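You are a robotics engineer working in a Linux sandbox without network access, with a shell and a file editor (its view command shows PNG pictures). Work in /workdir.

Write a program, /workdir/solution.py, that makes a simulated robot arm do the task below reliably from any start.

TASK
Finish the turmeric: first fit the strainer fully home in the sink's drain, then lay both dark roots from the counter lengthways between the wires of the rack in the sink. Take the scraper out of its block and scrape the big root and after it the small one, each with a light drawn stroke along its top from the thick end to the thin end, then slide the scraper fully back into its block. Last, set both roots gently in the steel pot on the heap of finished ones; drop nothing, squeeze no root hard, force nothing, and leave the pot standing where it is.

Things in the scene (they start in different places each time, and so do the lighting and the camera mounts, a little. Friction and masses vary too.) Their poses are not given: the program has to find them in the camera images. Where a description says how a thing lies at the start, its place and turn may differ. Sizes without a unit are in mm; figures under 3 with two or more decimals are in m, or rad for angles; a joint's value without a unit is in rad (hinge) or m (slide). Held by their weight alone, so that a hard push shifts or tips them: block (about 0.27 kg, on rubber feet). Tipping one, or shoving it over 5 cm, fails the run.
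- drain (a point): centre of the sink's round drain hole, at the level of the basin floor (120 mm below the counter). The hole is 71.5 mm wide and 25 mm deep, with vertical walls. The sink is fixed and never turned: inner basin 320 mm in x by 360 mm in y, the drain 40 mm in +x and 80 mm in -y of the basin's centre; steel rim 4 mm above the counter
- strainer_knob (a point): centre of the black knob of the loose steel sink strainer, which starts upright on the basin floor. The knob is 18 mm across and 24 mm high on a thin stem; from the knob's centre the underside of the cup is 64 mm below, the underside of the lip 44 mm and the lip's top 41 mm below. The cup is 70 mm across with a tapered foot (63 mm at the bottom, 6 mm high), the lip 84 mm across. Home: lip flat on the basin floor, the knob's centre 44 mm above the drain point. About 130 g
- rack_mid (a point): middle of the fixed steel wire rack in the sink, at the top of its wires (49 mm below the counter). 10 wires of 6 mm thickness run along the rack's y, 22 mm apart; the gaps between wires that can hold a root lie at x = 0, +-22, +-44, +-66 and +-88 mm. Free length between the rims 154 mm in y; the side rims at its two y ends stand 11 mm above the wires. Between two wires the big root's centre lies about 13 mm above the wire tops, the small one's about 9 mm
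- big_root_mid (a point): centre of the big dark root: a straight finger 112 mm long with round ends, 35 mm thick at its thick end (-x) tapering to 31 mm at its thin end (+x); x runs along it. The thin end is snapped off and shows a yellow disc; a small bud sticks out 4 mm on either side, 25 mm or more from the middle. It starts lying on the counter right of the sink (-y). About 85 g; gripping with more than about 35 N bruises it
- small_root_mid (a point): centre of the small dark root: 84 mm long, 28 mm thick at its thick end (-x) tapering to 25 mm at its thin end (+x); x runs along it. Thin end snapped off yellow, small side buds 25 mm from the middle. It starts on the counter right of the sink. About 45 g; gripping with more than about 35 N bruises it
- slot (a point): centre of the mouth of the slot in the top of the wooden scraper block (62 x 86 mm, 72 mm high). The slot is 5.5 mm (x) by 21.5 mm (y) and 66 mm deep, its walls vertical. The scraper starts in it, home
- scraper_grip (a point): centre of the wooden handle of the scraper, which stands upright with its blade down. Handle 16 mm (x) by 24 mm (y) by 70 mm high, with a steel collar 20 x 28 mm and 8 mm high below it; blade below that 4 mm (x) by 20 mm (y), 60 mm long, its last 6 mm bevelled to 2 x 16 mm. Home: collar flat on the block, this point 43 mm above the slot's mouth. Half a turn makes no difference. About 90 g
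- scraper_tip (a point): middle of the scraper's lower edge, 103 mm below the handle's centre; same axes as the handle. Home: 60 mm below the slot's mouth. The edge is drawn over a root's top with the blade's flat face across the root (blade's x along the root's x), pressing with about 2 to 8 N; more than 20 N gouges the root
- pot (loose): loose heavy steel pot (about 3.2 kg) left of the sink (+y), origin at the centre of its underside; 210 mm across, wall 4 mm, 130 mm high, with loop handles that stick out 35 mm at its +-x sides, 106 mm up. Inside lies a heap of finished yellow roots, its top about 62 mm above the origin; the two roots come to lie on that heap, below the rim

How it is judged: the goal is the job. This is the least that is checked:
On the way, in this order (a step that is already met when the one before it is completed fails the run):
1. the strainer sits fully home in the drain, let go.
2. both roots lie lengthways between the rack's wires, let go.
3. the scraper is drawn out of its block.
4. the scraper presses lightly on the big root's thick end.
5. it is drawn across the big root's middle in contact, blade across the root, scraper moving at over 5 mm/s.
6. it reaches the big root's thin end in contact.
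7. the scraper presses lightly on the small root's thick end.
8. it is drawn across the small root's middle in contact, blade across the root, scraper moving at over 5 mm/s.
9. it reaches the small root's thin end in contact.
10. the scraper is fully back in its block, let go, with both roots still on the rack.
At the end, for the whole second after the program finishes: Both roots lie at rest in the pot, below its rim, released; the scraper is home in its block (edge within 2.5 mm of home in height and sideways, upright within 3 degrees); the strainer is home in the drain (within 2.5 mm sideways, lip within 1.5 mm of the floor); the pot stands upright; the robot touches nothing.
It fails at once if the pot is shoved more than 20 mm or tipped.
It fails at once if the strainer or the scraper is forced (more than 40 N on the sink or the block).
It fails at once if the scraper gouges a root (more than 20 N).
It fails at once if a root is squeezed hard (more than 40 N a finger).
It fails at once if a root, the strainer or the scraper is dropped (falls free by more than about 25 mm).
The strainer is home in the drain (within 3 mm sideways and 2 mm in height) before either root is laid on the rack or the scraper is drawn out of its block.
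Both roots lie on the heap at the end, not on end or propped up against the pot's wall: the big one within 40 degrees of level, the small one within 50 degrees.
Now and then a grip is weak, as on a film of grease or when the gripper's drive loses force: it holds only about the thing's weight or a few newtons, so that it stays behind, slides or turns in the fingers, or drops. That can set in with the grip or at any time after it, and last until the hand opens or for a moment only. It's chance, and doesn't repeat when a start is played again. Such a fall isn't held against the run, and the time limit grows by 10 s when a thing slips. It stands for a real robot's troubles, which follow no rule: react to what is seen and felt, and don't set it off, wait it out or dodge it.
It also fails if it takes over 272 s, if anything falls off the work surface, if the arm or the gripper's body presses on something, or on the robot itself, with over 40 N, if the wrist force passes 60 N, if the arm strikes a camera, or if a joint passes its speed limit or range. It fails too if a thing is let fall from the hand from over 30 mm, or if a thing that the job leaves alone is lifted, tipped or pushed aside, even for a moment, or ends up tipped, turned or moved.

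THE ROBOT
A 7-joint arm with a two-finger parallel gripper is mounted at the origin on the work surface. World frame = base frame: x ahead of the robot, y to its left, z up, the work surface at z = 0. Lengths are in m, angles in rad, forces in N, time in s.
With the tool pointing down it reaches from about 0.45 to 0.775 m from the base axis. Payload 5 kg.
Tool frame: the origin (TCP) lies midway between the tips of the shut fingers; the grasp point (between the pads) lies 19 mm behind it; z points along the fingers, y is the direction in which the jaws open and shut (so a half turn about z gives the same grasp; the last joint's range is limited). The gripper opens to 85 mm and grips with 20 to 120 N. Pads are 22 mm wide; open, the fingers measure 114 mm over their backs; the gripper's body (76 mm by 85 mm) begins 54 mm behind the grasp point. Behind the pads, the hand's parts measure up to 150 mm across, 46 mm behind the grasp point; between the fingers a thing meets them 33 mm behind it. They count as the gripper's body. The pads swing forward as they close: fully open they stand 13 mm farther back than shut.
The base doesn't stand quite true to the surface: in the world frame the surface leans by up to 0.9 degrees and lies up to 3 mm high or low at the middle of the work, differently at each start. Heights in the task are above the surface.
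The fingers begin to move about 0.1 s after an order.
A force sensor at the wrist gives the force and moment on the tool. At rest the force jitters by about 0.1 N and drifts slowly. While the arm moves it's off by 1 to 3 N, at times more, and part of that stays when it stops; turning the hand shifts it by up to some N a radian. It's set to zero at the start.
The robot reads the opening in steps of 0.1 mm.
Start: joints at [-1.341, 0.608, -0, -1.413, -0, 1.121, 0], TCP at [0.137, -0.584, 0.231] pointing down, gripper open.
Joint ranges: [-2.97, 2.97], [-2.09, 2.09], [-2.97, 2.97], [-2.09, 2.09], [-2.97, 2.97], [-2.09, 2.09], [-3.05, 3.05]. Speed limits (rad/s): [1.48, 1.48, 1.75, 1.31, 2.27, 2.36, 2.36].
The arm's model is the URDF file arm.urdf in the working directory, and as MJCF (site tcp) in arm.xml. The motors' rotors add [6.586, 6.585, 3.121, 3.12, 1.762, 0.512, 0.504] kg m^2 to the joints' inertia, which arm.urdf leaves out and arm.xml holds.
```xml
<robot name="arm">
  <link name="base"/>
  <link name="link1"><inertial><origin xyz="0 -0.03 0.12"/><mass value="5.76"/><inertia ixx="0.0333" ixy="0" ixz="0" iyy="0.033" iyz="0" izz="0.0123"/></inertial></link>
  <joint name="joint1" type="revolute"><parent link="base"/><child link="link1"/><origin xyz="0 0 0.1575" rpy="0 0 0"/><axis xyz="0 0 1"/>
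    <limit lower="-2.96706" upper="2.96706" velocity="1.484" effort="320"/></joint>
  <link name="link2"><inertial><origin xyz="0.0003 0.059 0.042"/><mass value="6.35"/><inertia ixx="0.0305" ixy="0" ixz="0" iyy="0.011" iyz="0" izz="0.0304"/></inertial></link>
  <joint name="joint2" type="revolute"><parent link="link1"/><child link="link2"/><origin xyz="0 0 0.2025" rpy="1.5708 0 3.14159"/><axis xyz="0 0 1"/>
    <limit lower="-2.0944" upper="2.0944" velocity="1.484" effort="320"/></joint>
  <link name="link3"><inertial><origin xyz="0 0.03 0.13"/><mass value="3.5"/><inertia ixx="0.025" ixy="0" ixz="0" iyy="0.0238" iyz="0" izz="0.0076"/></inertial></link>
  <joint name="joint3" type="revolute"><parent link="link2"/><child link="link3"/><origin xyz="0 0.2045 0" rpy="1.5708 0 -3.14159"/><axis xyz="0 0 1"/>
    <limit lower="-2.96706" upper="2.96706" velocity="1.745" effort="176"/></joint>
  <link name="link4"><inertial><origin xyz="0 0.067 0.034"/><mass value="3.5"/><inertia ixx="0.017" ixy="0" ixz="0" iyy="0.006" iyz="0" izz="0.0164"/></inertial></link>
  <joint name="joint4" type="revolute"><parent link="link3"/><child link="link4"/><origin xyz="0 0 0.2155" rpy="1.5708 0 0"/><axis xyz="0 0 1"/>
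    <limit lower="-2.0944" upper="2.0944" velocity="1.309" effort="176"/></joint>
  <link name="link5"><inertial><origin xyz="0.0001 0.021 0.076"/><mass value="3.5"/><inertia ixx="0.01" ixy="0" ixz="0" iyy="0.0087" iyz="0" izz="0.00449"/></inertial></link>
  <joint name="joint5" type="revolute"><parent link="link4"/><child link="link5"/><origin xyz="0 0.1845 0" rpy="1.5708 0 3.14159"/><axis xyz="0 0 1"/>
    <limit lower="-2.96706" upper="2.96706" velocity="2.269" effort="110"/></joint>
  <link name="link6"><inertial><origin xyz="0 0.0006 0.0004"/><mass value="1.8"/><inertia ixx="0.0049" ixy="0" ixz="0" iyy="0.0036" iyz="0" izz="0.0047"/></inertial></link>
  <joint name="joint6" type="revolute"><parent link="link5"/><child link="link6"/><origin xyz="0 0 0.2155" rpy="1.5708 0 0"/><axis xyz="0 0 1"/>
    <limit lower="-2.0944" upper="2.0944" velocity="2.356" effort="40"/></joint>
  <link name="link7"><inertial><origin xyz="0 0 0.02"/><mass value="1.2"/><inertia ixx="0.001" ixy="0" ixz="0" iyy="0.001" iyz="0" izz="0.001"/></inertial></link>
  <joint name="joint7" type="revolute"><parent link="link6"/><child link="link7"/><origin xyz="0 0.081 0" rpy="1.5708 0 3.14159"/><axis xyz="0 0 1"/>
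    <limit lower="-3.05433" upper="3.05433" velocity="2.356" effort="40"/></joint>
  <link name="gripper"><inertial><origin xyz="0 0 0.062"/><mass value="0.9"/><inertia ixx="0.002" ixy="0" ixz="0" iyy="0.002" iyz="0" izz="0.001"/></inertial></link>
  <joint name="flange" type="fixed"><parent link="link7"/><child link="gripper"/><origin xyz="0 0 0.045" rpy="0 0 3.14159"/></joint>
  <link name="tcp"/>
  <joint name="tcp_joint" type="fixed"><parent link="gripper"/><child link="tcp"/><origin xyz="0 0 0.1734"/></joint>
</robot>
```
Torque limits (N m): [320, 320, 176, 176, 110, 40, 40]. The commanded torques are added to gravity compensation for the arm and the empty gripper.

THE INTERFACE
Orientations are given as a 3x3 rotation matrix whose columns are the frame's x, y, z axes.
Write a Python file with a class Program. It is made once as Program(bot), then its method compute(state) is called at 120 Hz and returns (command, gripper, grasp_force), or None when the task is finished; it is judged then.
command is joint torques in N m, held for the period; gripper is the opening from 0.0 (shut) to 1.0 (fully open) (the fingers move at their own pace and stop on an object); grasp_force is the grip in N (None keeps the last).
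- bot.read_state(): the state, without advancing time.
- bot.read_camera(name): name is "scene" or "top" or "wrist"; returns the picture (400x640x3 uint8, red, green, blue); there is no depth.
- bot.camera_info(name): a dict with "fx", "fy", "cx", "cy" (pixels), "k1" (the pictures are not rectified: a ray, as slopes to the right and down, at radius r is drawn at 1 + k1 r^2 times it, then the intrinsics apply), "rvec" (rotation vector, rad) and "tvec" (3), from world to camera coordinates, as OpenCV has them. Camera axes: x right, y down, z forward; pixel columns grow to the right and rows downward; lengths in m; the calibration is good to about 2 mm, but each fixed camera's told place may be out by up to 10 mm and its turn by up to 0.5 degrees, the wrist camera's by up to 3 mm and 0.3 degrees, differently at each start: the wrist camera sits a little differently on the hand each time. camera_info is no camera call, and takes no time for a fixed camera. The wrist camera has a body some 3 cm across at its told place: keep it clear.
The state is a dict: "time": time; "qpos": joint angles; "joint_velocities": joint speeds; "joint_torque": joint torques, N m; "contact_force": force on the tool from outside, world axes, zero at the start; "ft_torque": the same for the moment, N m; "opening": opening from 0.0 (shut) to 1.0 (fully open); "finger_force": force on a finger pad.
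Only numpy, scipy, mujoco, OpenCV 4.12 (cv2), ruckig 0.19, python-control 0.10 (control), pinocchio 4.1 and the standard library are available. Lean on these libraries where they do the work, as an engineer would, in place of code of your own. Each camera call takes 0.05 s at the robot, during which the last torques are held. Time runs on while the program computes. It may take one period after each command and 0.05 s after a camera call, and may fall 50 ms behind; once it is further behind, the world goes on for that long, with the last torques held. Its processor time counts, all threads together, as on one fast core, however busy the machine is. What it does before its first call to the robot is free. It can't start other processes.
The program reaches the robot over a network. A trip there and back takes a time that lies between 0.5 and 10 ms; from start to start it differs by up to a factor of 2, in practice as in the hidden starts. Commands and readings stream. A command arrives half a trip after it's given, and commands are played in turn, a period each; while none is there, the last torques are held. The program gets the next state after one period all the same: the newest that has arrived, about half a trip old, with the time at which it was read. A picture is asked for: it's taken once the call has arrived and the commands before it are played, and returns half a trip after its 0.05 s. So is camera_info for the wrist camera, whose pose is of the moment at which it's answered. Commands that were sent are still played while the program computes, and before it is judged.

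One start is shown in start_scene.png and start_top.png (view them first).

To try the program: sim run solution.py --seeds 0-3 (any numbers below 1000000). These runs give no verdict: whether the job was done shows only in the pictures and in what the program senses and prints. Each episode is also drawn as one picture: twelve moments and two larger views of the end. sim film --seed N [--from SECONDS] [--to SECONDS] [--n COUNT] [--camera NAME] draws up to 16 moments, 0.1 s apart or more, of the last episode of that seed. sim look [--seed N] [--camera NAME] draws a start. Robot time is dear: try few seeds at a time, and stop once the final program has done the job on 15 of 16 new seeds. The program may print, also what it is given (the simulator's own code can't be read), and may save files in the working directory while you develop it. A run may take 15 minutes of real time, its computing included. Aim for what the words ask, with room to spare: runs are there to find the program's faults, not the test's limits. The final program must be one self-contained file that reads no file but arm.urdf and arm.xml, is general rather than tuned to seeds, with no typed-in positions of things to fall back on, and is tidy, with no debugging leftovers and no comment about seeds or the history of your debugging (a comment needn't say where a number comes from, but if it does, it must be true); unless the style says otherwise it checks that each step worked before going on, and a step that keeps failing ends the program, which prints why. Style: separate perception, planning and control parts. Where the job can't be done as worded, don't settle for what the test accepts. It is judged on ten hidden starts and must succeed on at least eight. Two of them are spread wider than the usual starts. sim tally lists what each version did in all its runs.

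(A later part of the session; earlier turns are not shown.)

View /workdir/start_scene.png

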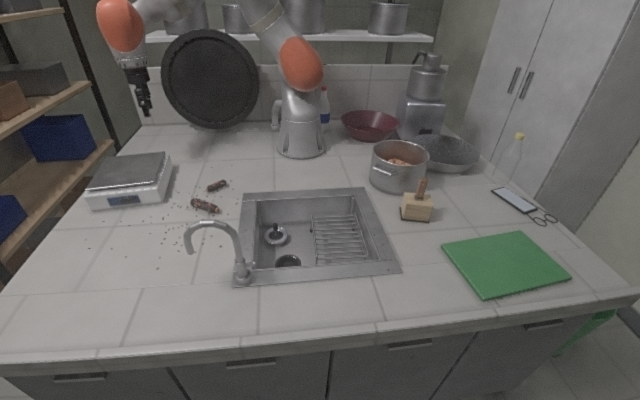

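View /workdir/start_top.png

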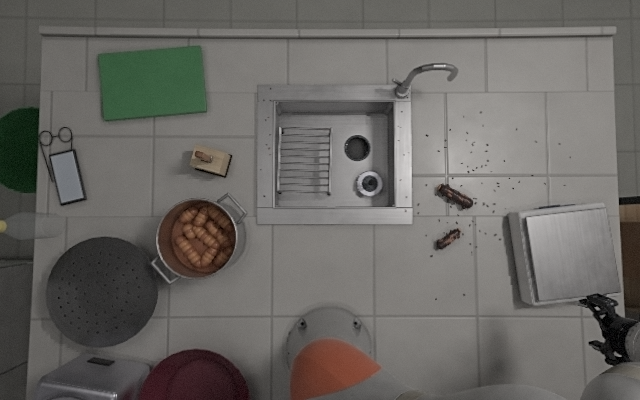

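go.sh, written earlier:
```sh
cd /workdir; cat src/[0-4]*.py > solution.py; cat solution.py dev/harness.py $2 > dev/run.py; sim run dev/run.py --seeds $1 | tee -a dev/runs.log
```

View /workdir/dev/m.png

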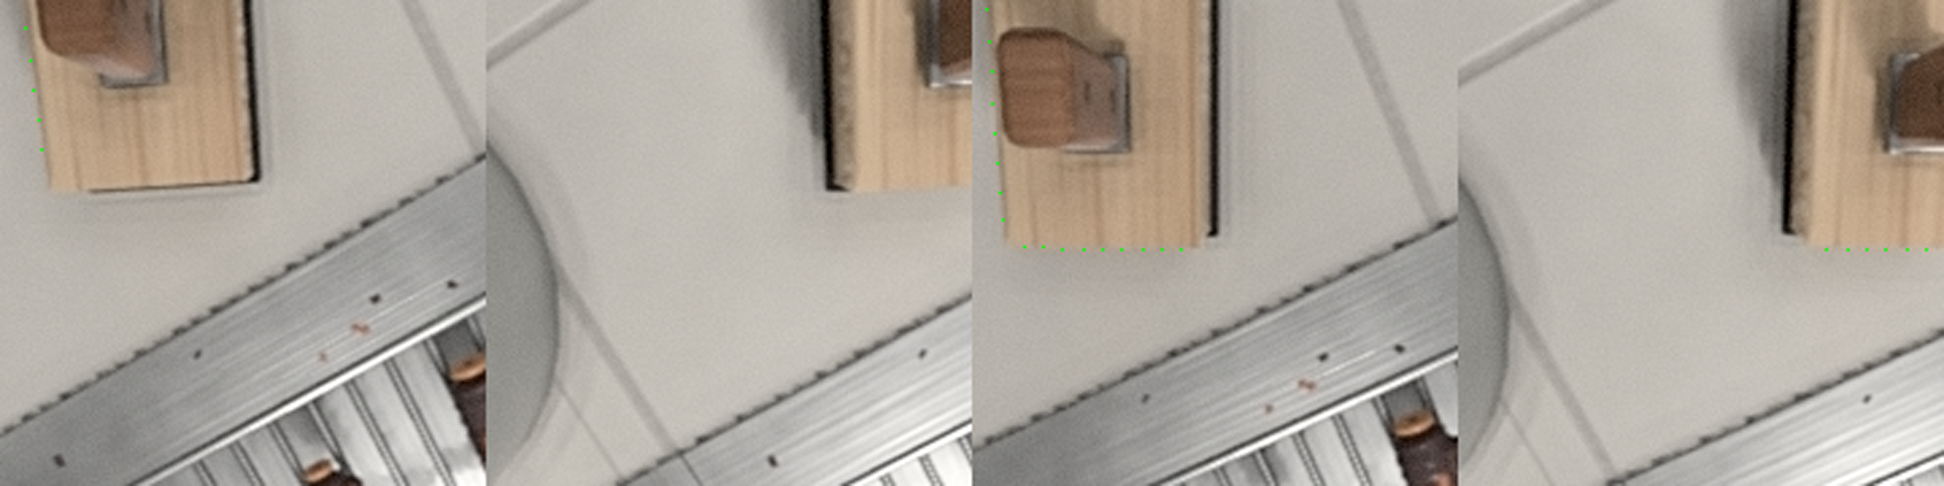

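```bash
cd /workdir && dev/py - <<'E'
from lib import *
import lib,re
_fo=fit_outlines;Q=[0,0]
def fo(m,*a,**k):
    x,q=_fo(m,*a,**k);Q[:]=q,m(x),x;return x,q
lib.fit_outlines=fo
s=open('dev/data/9308.txt').read();ms=re.findall(r'v(\d+)\] fit_block P\[(.*?)\]',s);print(ms)
L,V=load(9308);k=int(ms[0][0]);p=np.array(ms[0][1].split(),float);vs=V[k-1:k+1]
ro=spot_block(vs,np.r_[p[:2],.072],.1,np.array([9,9,.13]));r=fit_block(vs,ro);print(ro.p,r.p)
for v in vs:print(r.local(v.camera.p))
mark(Q[1]);sheet(vs,2,crop=(0,180,180,460),z=3.4)
E
```

View /workdir/dev/m.png

```text
[('30', '0.5738 0.3064 0.0698'), ('76', '0.5742 0.3062 0.0712'), ('88', '0.5742 0.3062 0.0713')]
[0.5728 0.3054 0.072 ] [0.5758 0.3106 0.0708]
[-0.036   0.0363  0.2554]
[0.0639 0.0298 0.2553]
```

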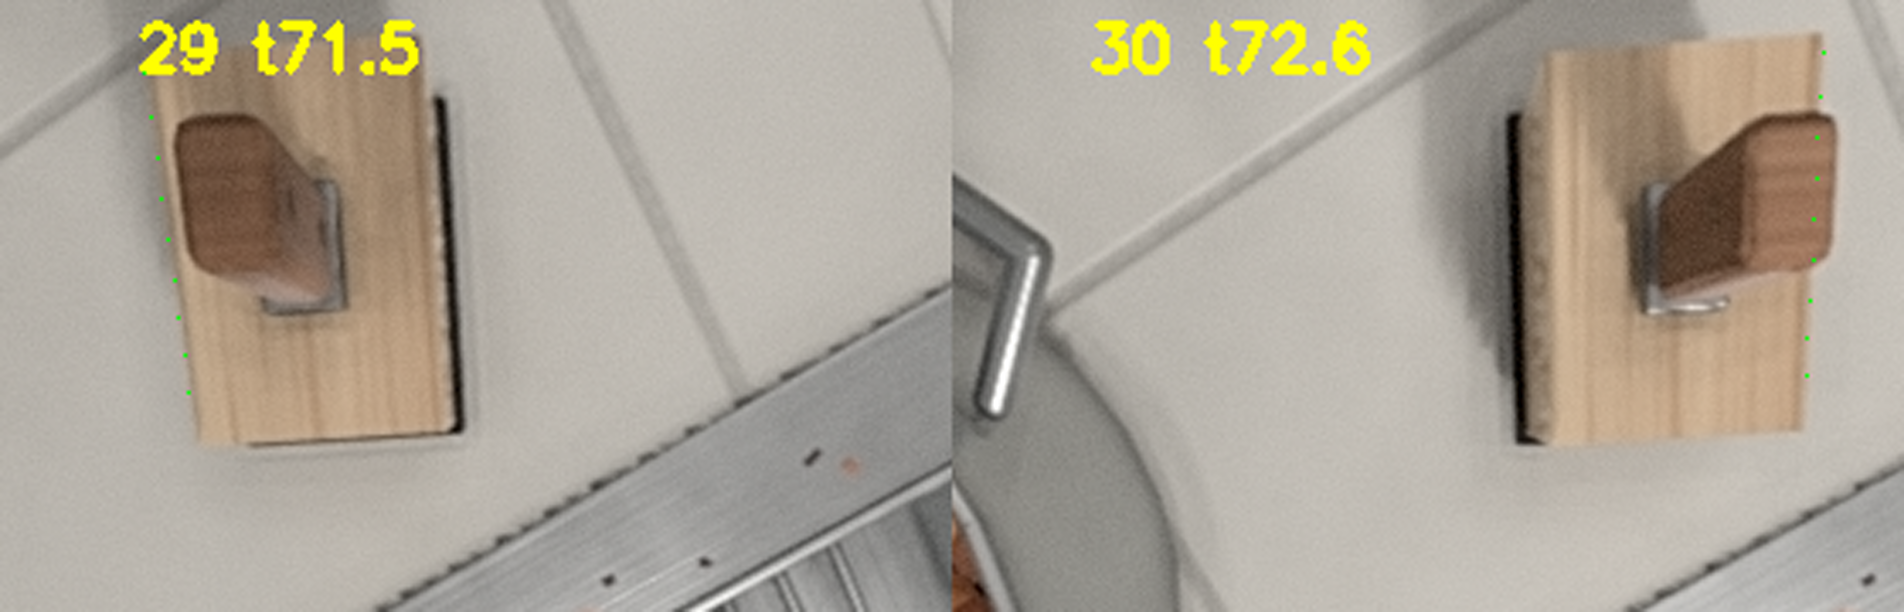

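```bash
cd /workdir && dev/py - <<'E'
from ed import *
sub(3,'''        views = yield from self.hand.look_twice(scene.slot.p, yaw, 0.11)
        scene.slot = fit_block(views, spot_block(views, scene.slot.p, 0.1, scene.pot))
''','''        # Both ends of the block show clearly only with the camera about midway between them.
        for _ in range(2):
            aim = scene.slot.p
            views = yield from self.hand.look_twice(aim + 0.02 * direction(yaw), yaw, 0.11)
            scene.slot = spot_block(views, aim, 0.1, scene.pot)
            if level_distance(scene.slot.p, aim) < 0.008:
                break
        scene.slot = fit_block(views, scene.slot)
''')
E
bash dev/go.sh 2000-2003; awk 'length>100' solution.py; tail -30 solution.py; cat dev/stat.py; cat dev/harness.py
```

```text
seed 2000: stopped at 178.49 s: the arm or the gripper's body pressed on something with over 40 N (gripper body on pot_c3) (178.49 s, 0.8 s of it while the program computed)
  peaks (forces smoothed over 0.04 s; joint_speed as a share of its limit): {'wrist_N': 100.27, 'joint_speed': 0.76}
  printed:
    [0.0 v-1] id 8890
    [145.2 v55] Setback in setting the roots in the pot: the small root is not where it was expected.
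    [151.9 v59] Setback in setting the roots in the pot: the small root is not where it was expected.
    [158.7 v63] Setback in setting the roots in the pot: the small root is not where it was expected.
    [165.6 v67] Setback in setting the roots in the pot: the small root is not where it was expected.
    [173.0 v71] Setback in setting the roots in the pot: the small root was not recognised.
seed 2001: ran (150.8 s, 0.85 s of it while the program computed)
  peaks (forces smoothed over 0.04 s; joint_speed as a share of its limit): {'wrist_N': 7.7, 'joint_speed': 0.7}
  printed:
    [0.0 v-1] id 4747
    [149.3 v55] Done: the strainer and the scraper are home and both scraped roots are in the pot.
seed 2002: ran (168.55 s, 0.88 s of it while the program computed)
  peaks (forces smoothed over 0.04 s; joint_speed as a share of its limit): {'wrist_N': 11.84, 'joint_speed': 0.76}
  printed:
    [0.0 v-1] id 229
    [50.7 v20] Setback in laying the roots on the rack: it slipped out of the fingers.
    [60.8 v23] Setback in laying the roots on the rack: it slipped out of the fingers.
    [167.0 v61] Done: the strainer and the scraper are home and both scraped roots are in the pot.
seed 2003: ran (153.04 s, 0.82 s of it while the program computed)
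  peaks (forces smoothed over 0.04 s; joint_speed as a share of its limit): {'wrist_N': 7.96, 'joint_speed': 0.7}
  printed:
    [0.0 v-1] id 3349
    [151.5 v55] Done: the strainer and the scraper are home and both scraped roots are in the pot.
seed 2000 drawn, picture: /workdir/pics/film_48_2000.png
seed 2001 drawn, picture: /workdir/pics/film_48_2001.png
seed 2002 drawn, picture: /workdir/pics/film_48_2002.png
seed 2003 drawn, picture: /workdir/pics/film_48_2003.png
4 run
            raise JobFailed("the scraper fell out of the hand, and cannot be taken up lying down")
        if self.unscraped:
            if self.roots_disturbed:
                yield from self.persist("seeing to the roots on the rack", self.rerack_roots)
            yield from self.measure_block()
            yield from self.draw_scraper()
            while self.unscraped:
                yield from self.stroke(self.scene.roots[self.unscraped[0]])
                del self.unscraped[0]
            yield from self.stow_scraper()
        if not (yield from self.measure_block()):
            yield from self.grip_scraper()
            yield from self.stow_scraper()


class Program:
    def __init__(self, bot):
        self.arm = Arm(bot.read_state())
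        self.steps = Job(bot, self.arm).run()

    def compute(self, state):
        self.arm.sense(state)
        try:
            next(self.steps)
        except StopIteration:
            return None
        except JobFailed as failure:
            print(f"Stopped: {failure}")
            return None
        return self.arm.command()
from lib import *
import re
o=[]
for i in sys.argv[1:]:
    s=open('dev/data/%s.txt'%i).read();L,V=load(i)
    g=lambda p:[float(x) for x in re.findall(p,s)]
    rootff=L[(L[:,10]>.022)&(L[:,10]<.04),11].max()
    pre,post=s.split('fit_pot') if 'fit_pot' in s else (s,'')
    print(i,'rootff %.0f'%rootff,'Fzmax %.0f'%L[:,9].max(),'stroke',re.findall(r'draw.*Fz (\S+)',s),'cal',g(r'calibrate.*q(\S+)'),'str',min(g(r'fit_strainer.*q(\S+)')),'blk',min(g(r'fit_block.*q(\S+)')),'rise',re.findall(r'rise (\S+ q\S+)',s),'pot',g(r'fit_pot.*q(\S+)'))
    print('    spot',np.round(g(r'spot_root (\S+)'),2),'q',g(r'fit_root.*q(\S+)'))
    d=np.array(re.findall(r'disc_colour (\S+)',pre),float).reshape(-1,2);print('    disc',np.sort(d,1).round(3).tolist(),'down',re.findall(r'slide_down.* (\S+?) *\] Fz',s),'touch',re.findall(r'touch True.* (\S+?) *\] Fz',s))
    print('    ',re.findall(r'fit_root.*(a\[.*\]|None)',s)[-2:],re.findall(r'heldroot.*(c\[.*slip 0.0(?:0[3-9]|[1-9]).*)',s))
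    k=int(re.findall(r'v(\d+)\] scraper_rise',s)[-1]);o+=[V[k+3] if k+3<len(V) else V[k],V[k],V[-1]]
sheet(o,6,crop=(0,330,130,500),z=.88)


import pickle as _pk, traceback as _tb, builtins as _b
np.set_printoptions(precision=4,suppress=True,linewidth=200)
_LOG,_VIEWS,_T=[],[],[0]
def print(*a): _b.print('[%.1f v%d]'%(_T[0],len(_VIEWS)-1),*a)
_vi=View.__init__
def _init(s,image,lens,camera,tool=None,opening=None):
    _vi(s,image,lens,camera,tool,opening);_VIEWS.append((_T[0],image,lens,(camera.p,camera.R),tool and (tool.p,tool.R),opening))
View.__init__=_init
_P=Program
class Program(_P):
    def __init__(s,bot):
        super().__init__(bot);s.id='%d'%(bot.camera_info('top')['tvec'][2]*1e7%1e4);print('id',s.id);s.n=0
    def save(s):
        _pk.dump((np.array(_LOG),_VIEWS[:60]),open('dev/data/%s.pkl'%s.id,'wb'));_pk.dump(_VIEWS[60:140],open('dev/data/%s.pk2'%s.id,'wb'))
    def compute(s,st):
        _T[0]=st['time']
        try:r=super().compute(st)
        except Exception:print(_tb.format_exc());r=None
        if sum('Setback' in x for x in _X)>=7:r=None
        a=s.arm;_LOG.append(np.r_[st['time'],a.target.p,a.pose.p,a.force,a.opening,st['finger_force'],st['ft_torque'],a.held_width or 0])
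        if r is None or st['time']>270 and not s.n:s.n=1;s.save()
        return r
def _fmt(r):
    if isinstance(r,Root):return '%s c%s a%s'%(r.name[:3],r.centre,r.axis.round(2))
    if isinstance(r,Pose):return 'P%s yaw%.3f z%s'%(r.p,heading(r.R[:,0]),r.R[:2,2].round(3))
    if isinstance(r,tuple):return ' '.join(map(_fmt,r))
    if isinstance(r,(float,np.floating)):return '%.4f'%r
    return str(r)
_Q=[0];_X=[]
_fo=fit_outlines
def fit_outlines(*a,**k):
    r=_fo(*a,**k);_Q[0]=r[1];return r
def _note(*a):_X.append('[%.1f v%d] '%(_T[0],len(_VIEWS)-1)+' '.join(map(str,a)))
_p0=print
def print(*a):_p0(*a);_note('>>>',*a)
def _w(n):
    f=globals()[n]
    def g(*a,**k):
        _Q[0]=0;r=f(*a,**k);_note(n,_fmt(r),'q%.2f'%_Q[0]);return r
    globals()[n]=g
for _n in 'calibrate_on_sink fit_strainer locate_rack spot_root fit_root disc_colour fit_pot fit_block scraper_rise'.split():_w(_n)
_u=HeldScraper.update
def _upd(s,v,z=None):
    r=_u(s,v,z);_note('scraper',r,s.pose.p,'edge',s.edge,'slip %.4f'%s.slip,s._seen_bearings(v),z);return r
HeldScraper.update=_upd
def _wg(c,n):
    f=getattr(c,n)
    def g(s,*a,**k):
        i=len(_LOG);p=s.target.p;r=yield from f(s,*a,**k);F=np.array(_LOG[i:]+[_LOG[-1]])
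        _note(n,_fmt(r),'moved',(s.target.p-p),'Fz %.1f..%.1f Fxy %.1f ff %.1f open %.4f'%(F[len(F)//5:,9].min(),F[:,9].max(),abs(F[:,7:9]).max(),F[:,11].max(),s.opening));return r
    setattr(c,n,g)
for _n in 'touch slide_down slide_up draw grip'.split():_wg(Arm,_n)
_s=Program.save
def _save(s):_s(s);open('dev/data/%s.txt'%s.id,'w').write('\n'.join(_X)+'\n')
Program.save=_save

_u2=HeldRoot.update
def _upd2(s,v,c):
    r=_u2(s,v,c);_note('heldroot',r,_fmt(s.root),'slip %.4f'%s.slip);return r
HeldRoot.update=_upd2
```

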